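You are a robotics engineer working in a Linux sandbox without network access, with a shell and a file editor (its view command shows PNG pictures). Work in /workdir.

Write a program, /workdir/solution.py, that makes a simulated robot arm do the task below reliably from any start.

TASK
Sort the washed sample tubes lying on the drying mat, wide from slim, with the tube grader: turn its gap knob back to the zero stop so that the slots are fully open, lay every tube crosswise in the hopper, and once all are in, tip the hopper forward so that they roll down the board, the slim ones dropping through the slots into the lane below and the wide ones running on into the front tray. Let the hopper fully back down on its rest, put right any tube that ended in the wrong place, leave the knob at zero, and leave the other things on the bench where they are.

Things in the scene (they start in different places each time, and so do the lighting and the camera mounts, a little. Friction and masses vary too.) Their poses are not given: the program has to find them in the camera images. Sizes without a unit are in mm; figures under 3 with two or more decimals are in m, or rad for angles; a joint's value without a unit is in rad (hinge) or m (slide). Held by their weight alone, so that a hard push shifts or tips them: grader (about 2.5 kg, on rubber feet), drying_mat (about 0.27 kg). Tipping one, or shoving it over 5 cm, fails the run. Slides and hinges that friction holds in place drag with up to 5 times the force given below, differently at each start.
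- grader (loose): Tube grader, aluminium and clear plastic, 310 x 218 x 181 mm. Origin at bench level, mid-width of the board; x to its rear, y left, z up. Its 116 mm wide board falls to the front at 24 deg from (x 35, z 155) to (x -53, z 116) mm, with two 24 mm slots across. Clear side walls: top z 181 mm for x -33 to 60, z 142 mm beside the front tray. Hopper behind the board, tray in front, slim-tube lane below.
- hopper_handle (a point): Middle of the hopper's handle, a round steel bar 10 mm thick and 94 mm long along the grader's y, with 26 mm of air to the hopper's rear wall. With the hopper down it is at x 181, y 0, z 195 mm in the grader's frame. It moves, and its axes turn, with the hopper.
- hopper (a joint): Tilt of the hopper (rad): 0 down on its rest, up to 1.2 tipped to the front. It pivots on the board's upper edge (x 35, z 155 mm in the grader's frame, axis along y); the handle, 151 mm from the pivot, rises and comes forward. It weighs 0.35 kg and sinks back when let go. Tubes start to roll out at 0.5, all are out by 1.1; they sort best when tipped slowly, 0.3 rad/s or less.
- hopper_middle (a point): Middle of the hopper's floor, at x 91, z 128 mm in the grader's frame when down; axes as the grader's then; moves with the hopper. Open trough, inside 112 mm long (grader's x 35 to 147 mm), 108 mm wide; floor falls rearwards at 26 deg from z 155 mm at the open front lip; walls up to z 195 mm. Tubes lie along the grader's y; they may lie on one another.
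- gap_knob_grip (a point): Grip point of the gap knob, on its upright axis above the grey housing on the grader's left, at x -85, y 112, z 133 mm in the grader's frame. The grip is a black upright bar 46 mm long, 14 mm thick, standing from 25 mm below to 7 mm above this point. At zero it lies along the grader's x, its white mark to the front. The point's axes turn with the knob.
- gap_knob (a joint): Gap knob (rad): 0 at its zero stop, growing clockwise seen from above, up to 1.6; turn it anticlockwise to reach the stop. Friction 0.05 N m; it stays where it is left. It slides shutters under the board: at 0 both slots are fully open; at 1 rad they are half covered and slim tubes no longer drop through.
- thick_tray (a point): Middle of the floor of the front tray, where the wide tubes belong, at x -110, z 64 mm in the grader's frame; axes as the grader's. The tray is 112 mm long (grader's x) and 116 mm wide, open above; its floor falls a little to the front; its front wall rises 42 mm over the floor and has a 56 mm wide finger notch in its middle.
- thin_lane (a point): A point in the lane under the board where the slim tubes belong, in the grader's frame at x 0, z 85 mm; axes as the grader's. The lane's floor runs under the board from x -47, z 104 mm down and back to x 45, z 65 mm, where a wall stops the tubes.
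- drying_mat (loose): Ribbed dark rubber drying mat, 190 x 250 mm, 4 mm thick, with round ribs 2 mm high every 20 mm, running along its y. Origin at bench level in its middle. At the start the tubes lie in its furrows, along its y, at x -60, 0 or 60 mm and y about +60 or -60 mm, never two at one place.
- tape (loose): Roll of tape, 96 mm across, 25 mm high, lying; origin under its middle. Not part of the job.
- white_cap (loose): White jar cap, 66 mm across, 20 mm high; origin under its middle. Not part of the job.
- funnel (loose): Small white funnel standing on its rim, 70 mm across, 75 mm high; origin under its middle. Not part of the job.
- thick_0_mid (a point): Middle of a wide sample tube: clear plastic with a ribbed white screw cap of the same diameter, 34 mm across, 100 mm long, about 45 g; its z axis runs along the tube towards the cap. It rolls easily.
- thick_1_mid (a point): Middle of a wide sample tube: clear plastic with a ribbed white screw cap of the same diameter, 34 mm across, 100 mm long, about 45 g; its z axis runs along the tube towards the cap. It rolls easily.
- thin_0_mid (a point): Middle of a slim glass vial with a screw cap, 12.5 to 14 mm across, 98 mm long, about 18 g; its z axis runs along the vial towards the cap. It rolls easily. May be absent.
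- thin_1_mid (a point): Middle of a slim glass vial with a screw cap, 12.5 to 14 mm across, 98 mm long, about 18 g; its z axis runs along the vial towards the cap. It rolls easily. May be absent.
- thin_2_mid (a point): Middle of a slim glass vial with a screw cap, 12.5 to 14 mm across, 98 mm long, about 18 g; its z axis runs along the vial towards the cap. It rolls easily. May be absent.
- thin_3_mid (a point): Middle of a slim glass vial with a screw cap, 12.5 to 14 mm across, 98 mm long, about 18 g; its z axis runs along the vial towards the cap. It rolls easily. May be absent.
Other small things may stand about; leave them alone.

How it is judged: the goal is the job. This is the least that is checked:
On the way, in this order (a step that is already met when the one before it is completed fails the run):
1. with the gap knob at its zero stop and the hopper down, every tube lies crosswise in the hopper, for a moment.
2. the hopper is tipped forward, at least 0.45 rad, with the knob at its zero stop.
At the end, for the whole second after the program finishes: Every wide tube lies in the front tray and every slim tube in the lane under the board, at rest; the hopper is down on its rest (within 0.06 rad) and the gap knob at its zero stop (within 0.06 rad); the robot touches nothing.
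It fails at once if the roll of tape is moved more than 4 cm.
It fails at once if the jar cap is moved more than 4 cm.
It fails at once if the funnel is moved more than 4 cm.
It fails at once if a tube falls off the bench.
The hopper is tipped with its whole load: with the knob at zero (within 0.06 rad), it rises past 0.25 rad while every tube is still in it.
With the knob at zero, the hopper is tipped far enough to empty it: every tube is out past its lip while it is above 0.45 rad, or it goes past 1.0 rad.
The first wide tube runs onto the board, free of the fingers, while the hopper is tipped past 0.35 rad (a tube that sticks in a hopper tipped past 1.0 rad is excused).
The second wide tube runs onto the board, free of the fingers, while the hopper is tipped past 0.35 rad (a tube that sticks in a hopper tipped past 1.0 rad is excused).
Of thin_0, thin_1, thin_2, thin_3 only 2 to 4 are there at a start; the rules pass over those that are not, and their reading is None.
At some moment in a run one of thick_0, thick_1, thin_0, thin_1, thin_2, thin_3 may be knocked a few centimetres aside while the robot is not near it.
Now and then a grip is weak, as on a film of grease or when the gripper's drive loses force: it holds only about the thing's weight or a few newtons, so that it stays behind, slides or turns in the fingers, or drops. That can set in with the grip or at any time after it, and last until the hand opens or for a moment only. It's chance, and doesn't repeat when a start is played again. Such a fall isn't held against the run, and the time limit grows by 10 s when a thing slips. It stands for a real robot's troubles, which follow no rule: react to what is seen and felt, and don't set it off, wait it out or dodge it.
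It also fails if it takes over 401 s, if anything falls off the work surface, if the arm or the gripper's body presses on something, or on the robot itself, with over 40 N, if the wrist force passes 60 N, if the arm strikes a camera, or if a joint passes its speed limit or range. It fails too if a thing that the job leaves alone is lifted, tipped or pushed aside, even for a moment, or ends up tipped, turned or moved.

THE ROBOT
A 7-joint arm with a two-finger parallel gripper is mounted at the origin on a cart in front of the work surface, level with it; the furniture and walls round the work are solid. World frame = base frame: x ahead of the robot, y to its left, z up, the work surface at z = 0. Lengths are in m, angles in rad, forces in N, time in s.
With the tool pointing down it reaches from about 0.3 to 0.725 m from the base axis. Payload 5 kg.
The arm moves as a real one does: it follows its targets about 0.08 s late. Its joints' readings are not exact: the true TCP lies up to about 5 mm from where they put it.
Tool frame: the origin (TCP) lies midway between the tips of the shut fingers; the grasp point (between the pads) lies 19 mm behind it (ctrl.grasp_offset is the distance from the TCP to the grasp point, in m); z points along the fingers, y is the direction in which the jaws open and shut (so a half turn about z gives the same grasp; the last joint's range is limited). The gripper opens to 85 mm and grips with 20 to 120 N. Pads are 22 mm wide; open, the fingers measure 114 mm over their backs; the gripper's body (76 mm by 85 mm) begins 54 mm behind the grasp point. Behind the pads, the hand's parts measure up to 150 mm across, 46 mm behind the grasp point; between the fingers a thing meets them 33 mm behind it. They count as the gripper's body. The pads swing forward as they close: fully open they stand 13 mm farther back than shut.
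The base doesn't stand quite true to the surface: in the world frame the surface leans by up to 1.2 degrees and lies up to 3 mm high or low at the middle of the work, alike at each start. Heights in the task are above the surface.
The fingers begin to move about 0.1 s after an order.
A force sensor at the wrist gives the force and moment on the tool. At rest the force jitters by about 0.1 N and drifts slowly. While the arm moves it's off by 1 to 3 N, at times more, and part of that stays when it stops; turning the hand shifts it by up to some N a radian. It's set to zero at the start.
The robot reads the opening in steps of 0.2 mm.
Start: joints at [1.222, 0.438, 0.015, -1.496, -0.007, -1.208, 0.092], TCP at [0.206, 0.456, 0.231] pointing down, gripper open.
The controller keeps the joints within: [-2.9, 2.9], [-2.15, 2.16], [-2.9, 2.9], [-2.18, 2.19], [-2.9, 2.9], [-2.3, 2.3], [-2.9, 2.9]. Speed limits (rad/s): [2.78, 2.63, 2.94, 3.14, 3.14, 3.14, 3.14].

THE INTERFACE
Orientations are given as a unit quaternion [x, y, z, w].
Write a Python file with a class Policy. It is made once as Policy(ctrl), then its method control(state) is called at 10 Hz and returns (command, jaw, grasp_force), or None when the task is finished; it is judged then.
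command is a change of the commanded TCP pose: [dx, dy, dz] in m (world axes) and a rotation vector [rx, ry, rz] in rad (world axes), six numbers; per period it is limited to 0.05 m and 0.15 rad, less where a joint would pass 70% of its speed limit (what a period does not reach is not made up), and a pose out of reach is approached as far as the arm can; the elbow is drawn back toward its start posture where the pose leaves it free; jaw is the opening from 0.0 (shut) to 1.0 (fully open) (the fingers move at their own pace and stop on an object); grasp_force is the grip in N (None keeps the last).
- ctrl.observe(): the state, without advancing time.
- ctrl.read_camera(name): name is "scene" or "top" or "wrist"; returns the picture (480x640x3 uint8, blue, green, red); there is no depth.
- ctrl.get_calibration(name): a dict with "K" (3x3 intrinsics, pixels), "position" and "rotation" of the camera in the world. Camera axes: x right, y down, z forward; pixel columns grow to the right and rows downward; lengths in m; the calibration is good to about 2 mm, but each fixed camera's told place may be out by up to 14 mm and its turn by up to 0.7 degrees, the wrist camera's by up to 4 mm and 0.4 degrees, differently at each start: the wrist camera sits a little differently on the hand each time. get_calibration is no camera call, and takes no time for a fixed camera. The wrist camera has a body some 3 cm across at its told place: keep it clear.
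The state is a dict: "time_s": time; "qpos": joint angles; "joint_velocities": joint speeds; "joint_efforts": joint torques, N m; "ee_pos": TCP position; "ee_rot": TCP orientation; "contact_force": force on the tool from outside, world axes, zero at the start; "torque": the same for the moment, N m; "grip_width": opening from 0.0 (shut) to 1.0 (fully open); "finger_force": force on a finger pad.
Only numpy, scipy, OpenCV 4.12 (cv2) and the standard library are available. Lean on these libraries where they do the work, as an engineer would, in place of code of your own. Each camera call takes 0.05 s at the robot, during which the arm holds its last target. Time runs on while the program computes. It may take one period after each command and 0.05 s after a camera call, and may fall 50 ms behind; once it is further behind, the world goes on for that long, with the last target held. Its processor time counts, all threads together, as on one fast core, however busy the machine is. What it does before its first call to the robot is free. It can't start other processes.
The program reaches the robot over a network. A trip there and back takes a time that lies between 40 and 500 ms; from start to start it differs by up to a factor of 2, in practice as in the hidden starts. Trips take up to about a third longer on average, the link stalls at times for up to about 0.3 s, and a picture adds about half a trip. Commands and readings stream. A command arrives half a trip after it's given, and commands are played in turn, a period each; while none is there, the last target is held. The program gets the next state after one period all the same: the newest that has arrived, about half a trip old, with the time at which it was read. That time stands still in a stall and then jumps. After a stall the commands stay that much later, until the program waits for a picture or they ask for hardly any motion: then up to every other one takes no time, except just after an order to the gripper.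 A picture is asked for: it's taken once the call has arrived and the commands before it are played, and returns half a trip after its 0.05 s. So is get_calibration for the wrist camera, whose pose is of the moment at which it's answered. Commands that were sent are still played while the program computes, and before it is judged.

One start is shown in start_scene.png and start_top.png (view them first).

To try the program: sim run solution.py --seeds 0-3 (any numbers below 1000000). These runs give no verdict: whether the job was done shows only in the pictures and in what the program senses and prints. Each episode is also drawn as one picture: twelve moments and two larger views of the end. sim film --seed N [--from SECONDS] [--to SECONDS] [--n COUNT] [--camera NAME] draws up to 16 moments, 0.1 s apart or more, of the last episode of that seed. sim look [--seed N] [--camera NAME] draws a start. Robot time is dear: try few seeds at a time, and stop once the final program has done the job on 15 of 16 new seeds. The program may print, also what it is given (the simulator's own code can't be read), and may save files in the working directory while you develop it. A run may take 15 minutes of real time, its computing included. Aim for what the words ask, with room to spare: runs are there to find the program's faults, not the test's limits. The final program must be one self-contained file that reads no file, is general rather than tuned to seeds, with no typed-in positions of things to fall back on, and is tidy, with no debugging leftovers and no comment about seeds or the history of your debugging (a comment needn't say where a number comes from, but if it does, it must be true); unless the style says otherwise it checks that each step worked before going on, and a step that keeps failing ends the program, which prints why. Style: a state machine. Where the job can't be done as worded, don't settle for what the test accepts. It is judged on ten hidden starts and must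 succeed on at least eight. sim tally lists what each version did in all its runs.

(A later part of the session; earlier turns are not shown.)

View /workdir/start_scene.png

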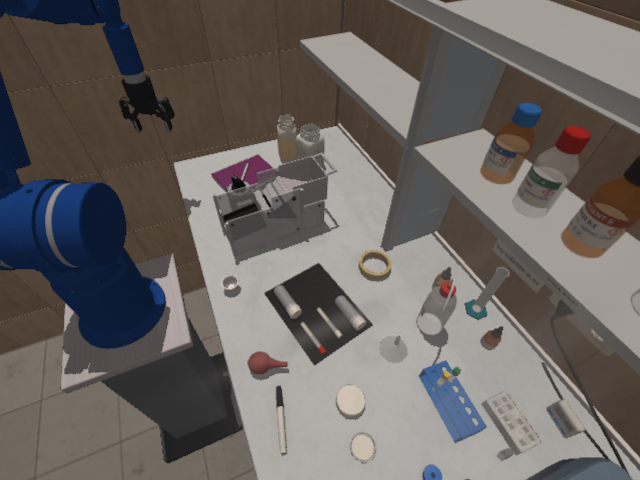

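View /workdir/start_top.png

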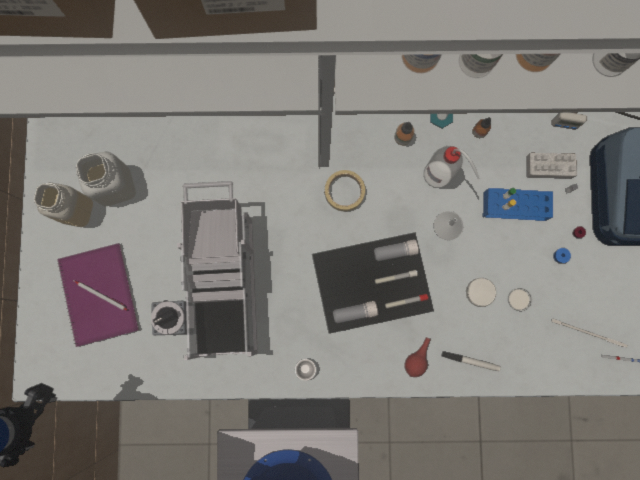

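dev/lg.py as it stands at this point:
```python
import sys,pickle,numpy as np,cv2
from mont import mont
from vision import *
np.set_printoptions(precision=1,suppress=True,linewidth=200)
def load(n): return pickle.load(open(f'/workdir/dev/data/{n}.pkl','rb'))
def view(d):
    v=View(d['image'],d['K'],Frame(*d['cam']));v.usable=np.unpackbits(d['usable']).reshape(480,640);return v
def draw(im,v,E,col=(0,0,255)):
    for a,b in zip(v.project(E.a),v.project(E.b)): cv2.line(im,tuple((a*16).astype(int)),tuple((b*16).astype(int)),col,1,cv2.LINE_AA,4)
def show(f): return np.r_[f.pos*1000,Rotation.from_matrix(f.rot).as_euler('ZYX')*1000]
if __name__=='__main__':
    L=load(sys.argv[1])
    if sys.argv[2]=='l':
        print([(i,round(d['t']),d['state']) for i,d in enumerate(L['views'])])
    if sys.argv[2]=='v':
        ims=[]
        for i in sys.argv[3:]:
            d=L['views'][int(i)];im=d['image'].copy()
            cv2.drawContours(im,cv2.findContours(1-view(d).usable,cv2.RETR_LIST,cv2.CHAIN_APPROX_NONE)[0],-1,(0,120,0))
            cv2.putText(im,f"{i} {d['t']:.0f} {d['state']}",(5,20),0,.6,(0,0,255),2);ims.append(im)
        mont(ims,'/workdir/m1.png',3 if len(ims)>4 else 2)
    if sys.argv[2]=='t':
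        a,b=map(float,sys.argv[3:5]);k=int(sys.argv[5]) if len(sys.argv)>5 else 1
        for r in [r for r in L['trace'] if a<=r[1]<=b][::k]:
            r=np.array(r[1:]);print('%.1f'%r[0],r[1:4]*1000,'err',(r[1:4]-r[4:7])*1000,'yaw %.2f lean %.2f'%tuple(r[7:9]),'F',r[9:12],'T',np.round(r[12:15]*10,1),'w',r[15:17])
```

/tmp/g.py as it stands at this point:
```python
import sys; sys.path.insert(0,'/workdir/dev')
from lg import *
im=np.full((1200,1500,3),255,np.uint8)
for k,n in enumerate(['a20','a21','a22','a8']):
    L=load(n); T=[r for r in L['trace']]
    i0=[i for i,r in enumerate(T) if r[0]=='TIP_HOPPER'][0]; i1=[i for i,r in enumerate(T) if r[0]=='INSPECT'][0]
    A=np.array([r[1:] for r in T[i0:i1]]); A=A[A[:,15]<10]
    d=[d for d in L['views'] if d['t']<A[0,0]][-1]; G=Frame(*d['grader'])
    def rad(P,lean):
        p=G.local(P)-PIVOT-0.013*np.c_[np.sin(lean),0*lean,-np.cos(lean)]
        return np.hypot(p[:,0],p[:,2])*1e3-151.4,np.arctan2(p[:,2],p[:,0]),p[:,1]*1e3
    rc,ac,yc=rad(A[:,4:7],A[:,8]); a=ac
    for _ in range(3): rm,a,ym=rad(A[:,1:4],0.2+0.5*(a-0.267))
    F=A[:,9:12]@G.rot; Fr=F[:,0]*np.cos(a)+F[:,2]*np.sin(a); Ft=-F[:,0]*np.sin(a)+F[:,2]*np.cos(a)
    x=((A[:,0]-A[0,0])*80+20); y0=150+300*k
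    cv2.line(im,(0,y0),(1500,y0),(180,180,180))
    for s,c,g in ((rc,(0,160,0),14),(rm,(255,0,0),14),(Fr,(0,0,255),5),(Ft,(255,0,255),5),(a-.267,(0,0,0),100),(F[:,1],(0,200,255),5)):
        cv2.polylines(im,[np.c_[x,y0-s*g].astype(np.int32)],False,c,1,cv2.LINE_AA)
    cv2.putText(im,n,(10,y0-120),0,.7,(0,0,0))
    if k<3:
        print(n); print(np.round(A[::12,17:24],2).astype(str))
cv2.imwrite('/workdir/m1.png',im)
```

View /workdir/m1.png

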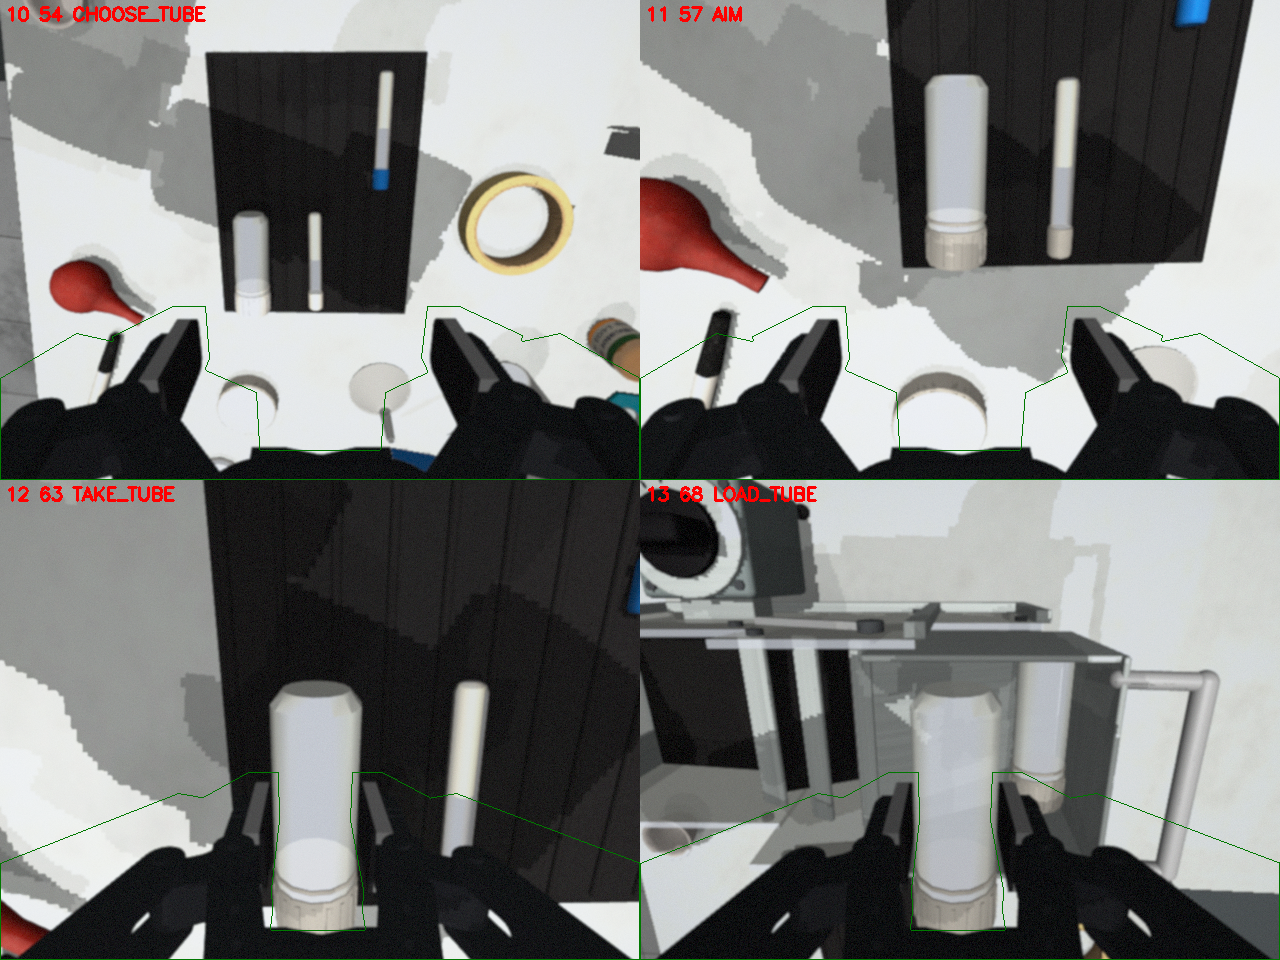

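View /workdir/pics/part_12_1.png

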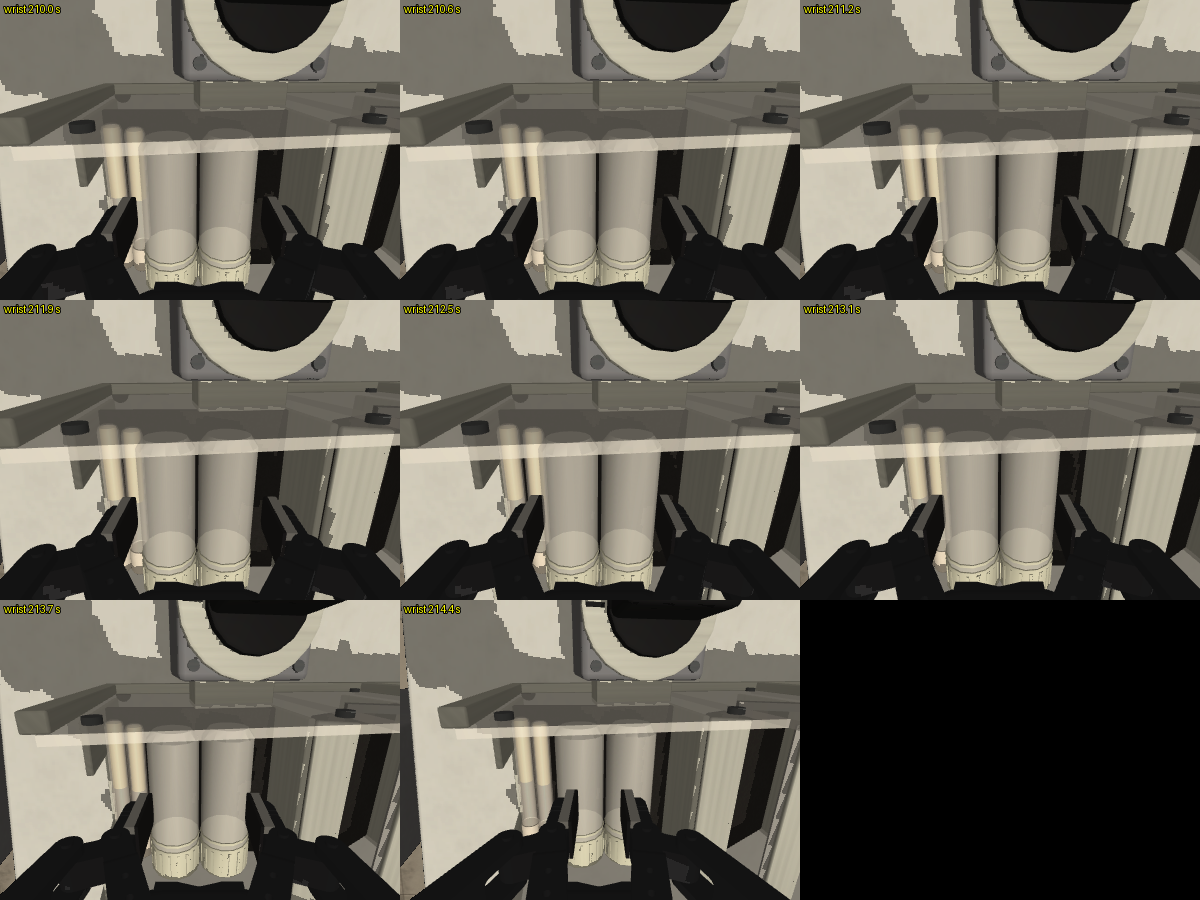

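```bash
cd /workdir/dev; cat > /tmp/g.py <<'E'
import sys; sys.path.insert(0,'/workdir/dev')
from lg import *
ims=[]
for n in ['a20','a21','a22','nk2','a8']:
    L=load(n)
    for i,d in enumerate(L['views']):
        if d['state']=='TAKE_TUBE' and d['kind']==WIDE:
            v=view(d); held=Tube(WIDE,Frame(*d['tool'])*Frame([0,0,-0.007-0.001]))
            sh=np.arange(-10,10,.25)*MM; c=end_contrast(v,held,sh)[0]
            print(n,i,sh[c.argmax()]*1e3,held.frame.local(v.camera.pos)*1e3,np.round(c[::4]*10).astype(int))
            im=v.image.copy()
            for z,col in ((.0145,(0,0,255)),(.011,(0,255,0)),(-.011,(255,0,0))):
                for x in (.05,):
                    a,b=v.project(held.frame([[x,-.02,z],[x,-.014,z]])); cv2.line(im,tuple(a.astype(int)),tuple(b.astype(int)),col)
            ims.append(cv2.resize(im[160:280,240:400],None,fx=2.5,fy=2.5))
ims+= [ims[0]*0]*(-len(ims)%4)
cv2.imwrite('/workdir/m1.png',np.vstack([np.hstack(ims[i:i+4]) for i in range(0,len(ims),4)]))
E
python3 /tmp/g.py
```

View /workdir/m1.png

```text
a20 7 -0.75 [  79.2   -2.4 -137.3] [0 0 0 0 0 0 0 0 3 7 6 0 0 0 0 0 0 0 0 0]
a20 12 -2.0 [  79.2   -2.4 -137.3] [0 0 0 0 0 0 0 3 8 7 1 0 0 0 0 1 0 0 0 1]
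a21 7 -0.25 [  78.1   -2.3 -137.8] [0 0 0 0 6 0 0 0 1 7 8 4 0 1 0 0 0 0 0 0]
a22 7 -1.5 [  80.8   -2.8 -139.9] [ 0  0  0  0  0  0  0  0 11 11  5  0  0  0  0  0  0  0  0  0]
a22 12 -3.5 [  80.8   -2.8 -139.9] [ 0  0  0  0  0  3 11 10  3  0  1  0  0  0  0  0  0  0  0  0]
a22 16 -1.5 [  80.8   -2.8 -139.9] [ 0  0  0  0  0  0  0  6 11  8  1  0  1  0  0  0  1  0  0  0]
nk2 5 -1.0 [  80.9    0.4 -138.2] [0 0 0 0 0 0 0 0 4 7 5 0 0 0 0 0 0 0 0 0]
nk2 10 0.75 [  80.9    0.4 -138.2] [0 0 0 0 0 0 0 0 0 0 7 7 2 0 0 0 0 0 0 0]
a8 7 -0.75 [  80.3   -0.8 -137.8] [ 0  0  0  0  0  0  0  0  9 11  5  0  0  0  0  0  0  0  1  1]
a8 12 -2.0 [  80.3   -0.8 -137.8] [ 0  0  0  0  0  0  0  4 10  9  1  1  0  0  0  1  0  0  0  0]
```

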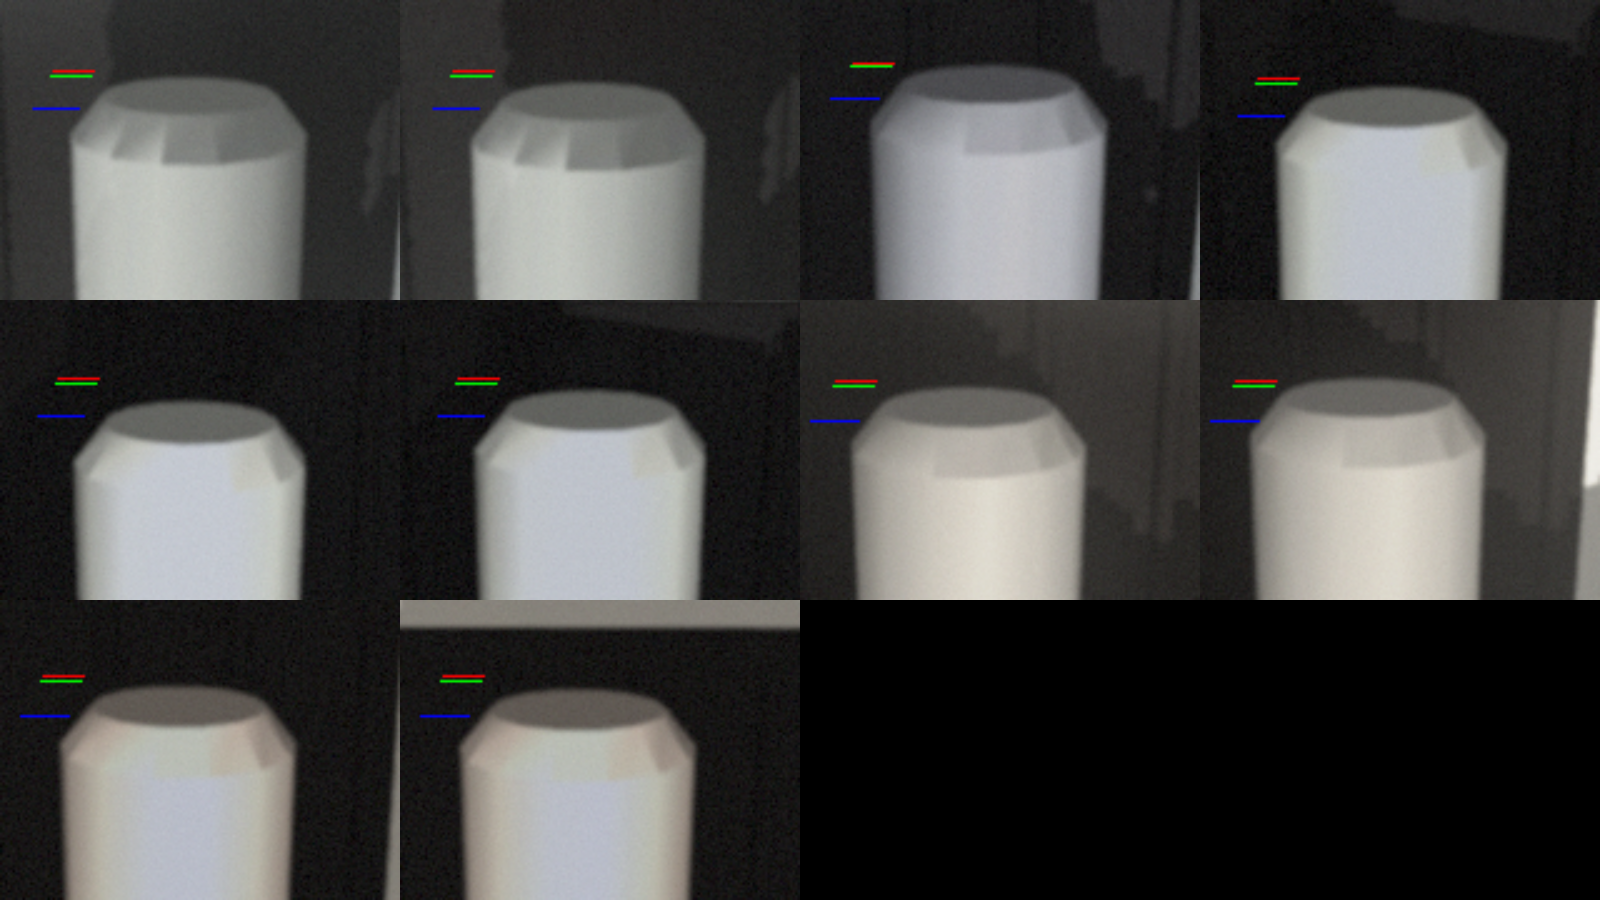

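```bash
cd /workdir/dev; cat > /tmp/g.py <<'E'
import sys; sys.path.insert(0,'/workdir/dev')
from lg import *
ims=[]
for n in ['a20','a21','a22','nk2','a8']:
    L=load(n)
    for i,d in enumerate(L['views']):
        if d['state']=='LOAD_TUBE':
            v=view(d); G=Frame(*d['grader']); G2=Frame(*L['views'][i+1]['grader'])
            r,s=fit_rigid(v,RIM_EDGES,G2,(3*MM,3*MM,0,0,0,0),(6,4,3))
            T=np.array([t[1:] for t in L['trace'] if d['t']<t[1]<d['t']+3]); P=G2.local(T[:,1:4])*1e3; y0=G2.local(T[3,4:7])[1]*1e3
            k=(P[:,2]<207)&(P[:,2]>188)
            print(n,i,d['kind'],'upd',G.local(G2.pos)[:2]*1e3,'rim',G2.local(r([.09,0,.195]))[:2]*1e3-[90,0],round(s,2),'yerr',P[k,1][:7]-y0)
            if n=='a22' and i in(8,13,17):
                im=v.image.copy(); draw(im,v,placed(GRADER_EDGES,G2)); ims.append(cv2.resize(im[80:330,180:580],None,fx=2,fy=2))
cv2.imwrite('/workdir/m1.png',np.vstack(ims[:2]))
E
python3 /tmp/g.py
```

View /workdir/m1.png

```text
a20 8 wide upd [-0.3  0.4] rim [-0.3  0.2] 0.35 yerr [1.3 1.4 1.6 1.3]
a20 13 wide upd [-0.1  0.1] rim [-0.2  0.3] 0.41 yerr [-0.5 -0.2 -0.2 -0.4  0. ]
a20 18 slim upd [ 0.3 -0. ] rim [-0.1  0.2] 0.41 yerr [0.7 0.8 1.  1.1 0.7]
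a20 23 slim upd [ 0.1 -0.4] rim [-0.2  0.2] 0.41 yerr [0.8 0.8 0.6 0.6 0.8]
a20 28 slim upd [ 0.2 -1.4] rim [-0.   0.2] 0.41 yerr [ 0.6  0.4  0.3  0.1 -0.1]
a20 33 slim upd [-0.9  1.9] rim [-0.3  0.2] 0.35 yerr [1.4 1.7 1.6 0.3]
a21 8 wide upd [-0.8  0.5] rim [-1.1  0.5] 0.35 yerr [0.8 0.5 0.5 0.6 0.5]
a21 13 slim upd [ 0.9 -1.9] rim [-0.9  0.6] 0.47 yerr [ 0.2  0.4  0.1 -0.1]
a21 18 slim upd [-0.1  2.3] rim [-0.4  0.3] 0.47 yerr [1.  0.8 0.8 0.9 1. ]
a21 23 slim upd [-0.8 -0.1] rim [-0.9  0.7] 0.47 yerr [0.1 0.1 0.4 0.2 0.  0.9]
a21 28 slim upd [ 0.6 -0.8] rim [-0.9  0.7] 0.41 yerr [1.2 2.1 2.9 2.7 2.  0.3]
a22 8 wide upd [-0.1 -0.9] rim [0.1 0.3] 0.35 yerr [0.7 0.7 0.7 0.9 1. ]
a22 13 wide upd [-0.4  0.6] rim [-0.2  0.6] 0.29 yerr [ 2.5  2.5  1.7  1.3  0.7 -1.  -0.9]
a22 17 wide upd [ 0.1 -0.2] rim [-0.1  0.4] 0.24 yerr [0.6 0.6 0.6 0.8]
a22 25 slim upd [0.1 0.5] rim [0.5 0.4] 0.47 yerr [ 0.2 -0.1 -0.3 -0.4 -0.2]
a22 30 slim upd [ 0.  -0.3] rim [0.5 0.3] 0.35 yerr [0.5 0.5 0.4 0.3 0.3]
nk2 6 wide upd [-0.6 -0.4] rim [-1.5  0.4] 0.24 yerr [0.3 0.4 0.3 0.1 0.2]
nk2 11 wide upd [-0.  0.] rim [-0.   0.4] 0.24 yerr [0.6 0.4 0.3 0.3]
nk2 16 slim upd [0.2 0. ] rim [-1.4  0.4] 0.35 yerr [0.6 0.5 0.5 0.4 0.2]
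nk2 22 slim upd [ 0.1 -0.1] rim [-1.4  0.3] 0.29 yerr [0.3 0.7 0.6 0.3 0.2]
a8 8 wide upd [-0.5  0.2] rim [-0.5  0.8] 0.29 yerr [0.6 0.5 0.6 0.5 0.4]
a8 13 wide upd [-0.3 -0.2] rim [-0.7  1.3] 0.35 yerr [0.1 0.3 0.3 0.3 0.2]
a8 18 slim upd [1.5 0.4] rim [0.1 0.4] 0.41 yerr [0.7 0.5 0.6 0.5 0.3 0.6]
a8 23 slim upd [-0.8 -0.2] rim [-0.   0.5] 0.41 yerr [0.7 0.7 0.7 0.4 0.  0.3 0.5]
a8 28 slim upd [-0.4 -0.2] rim [-0.1  0.4] 0.41 yerr [0.6 0.6 0.5 0.3 0.3]
a8 33 slim upd [-0.3  0.1] rim [0.  1.3] 0.24 yerr [0.3 0.6 0.7 0.4 0.3 0.3]
```

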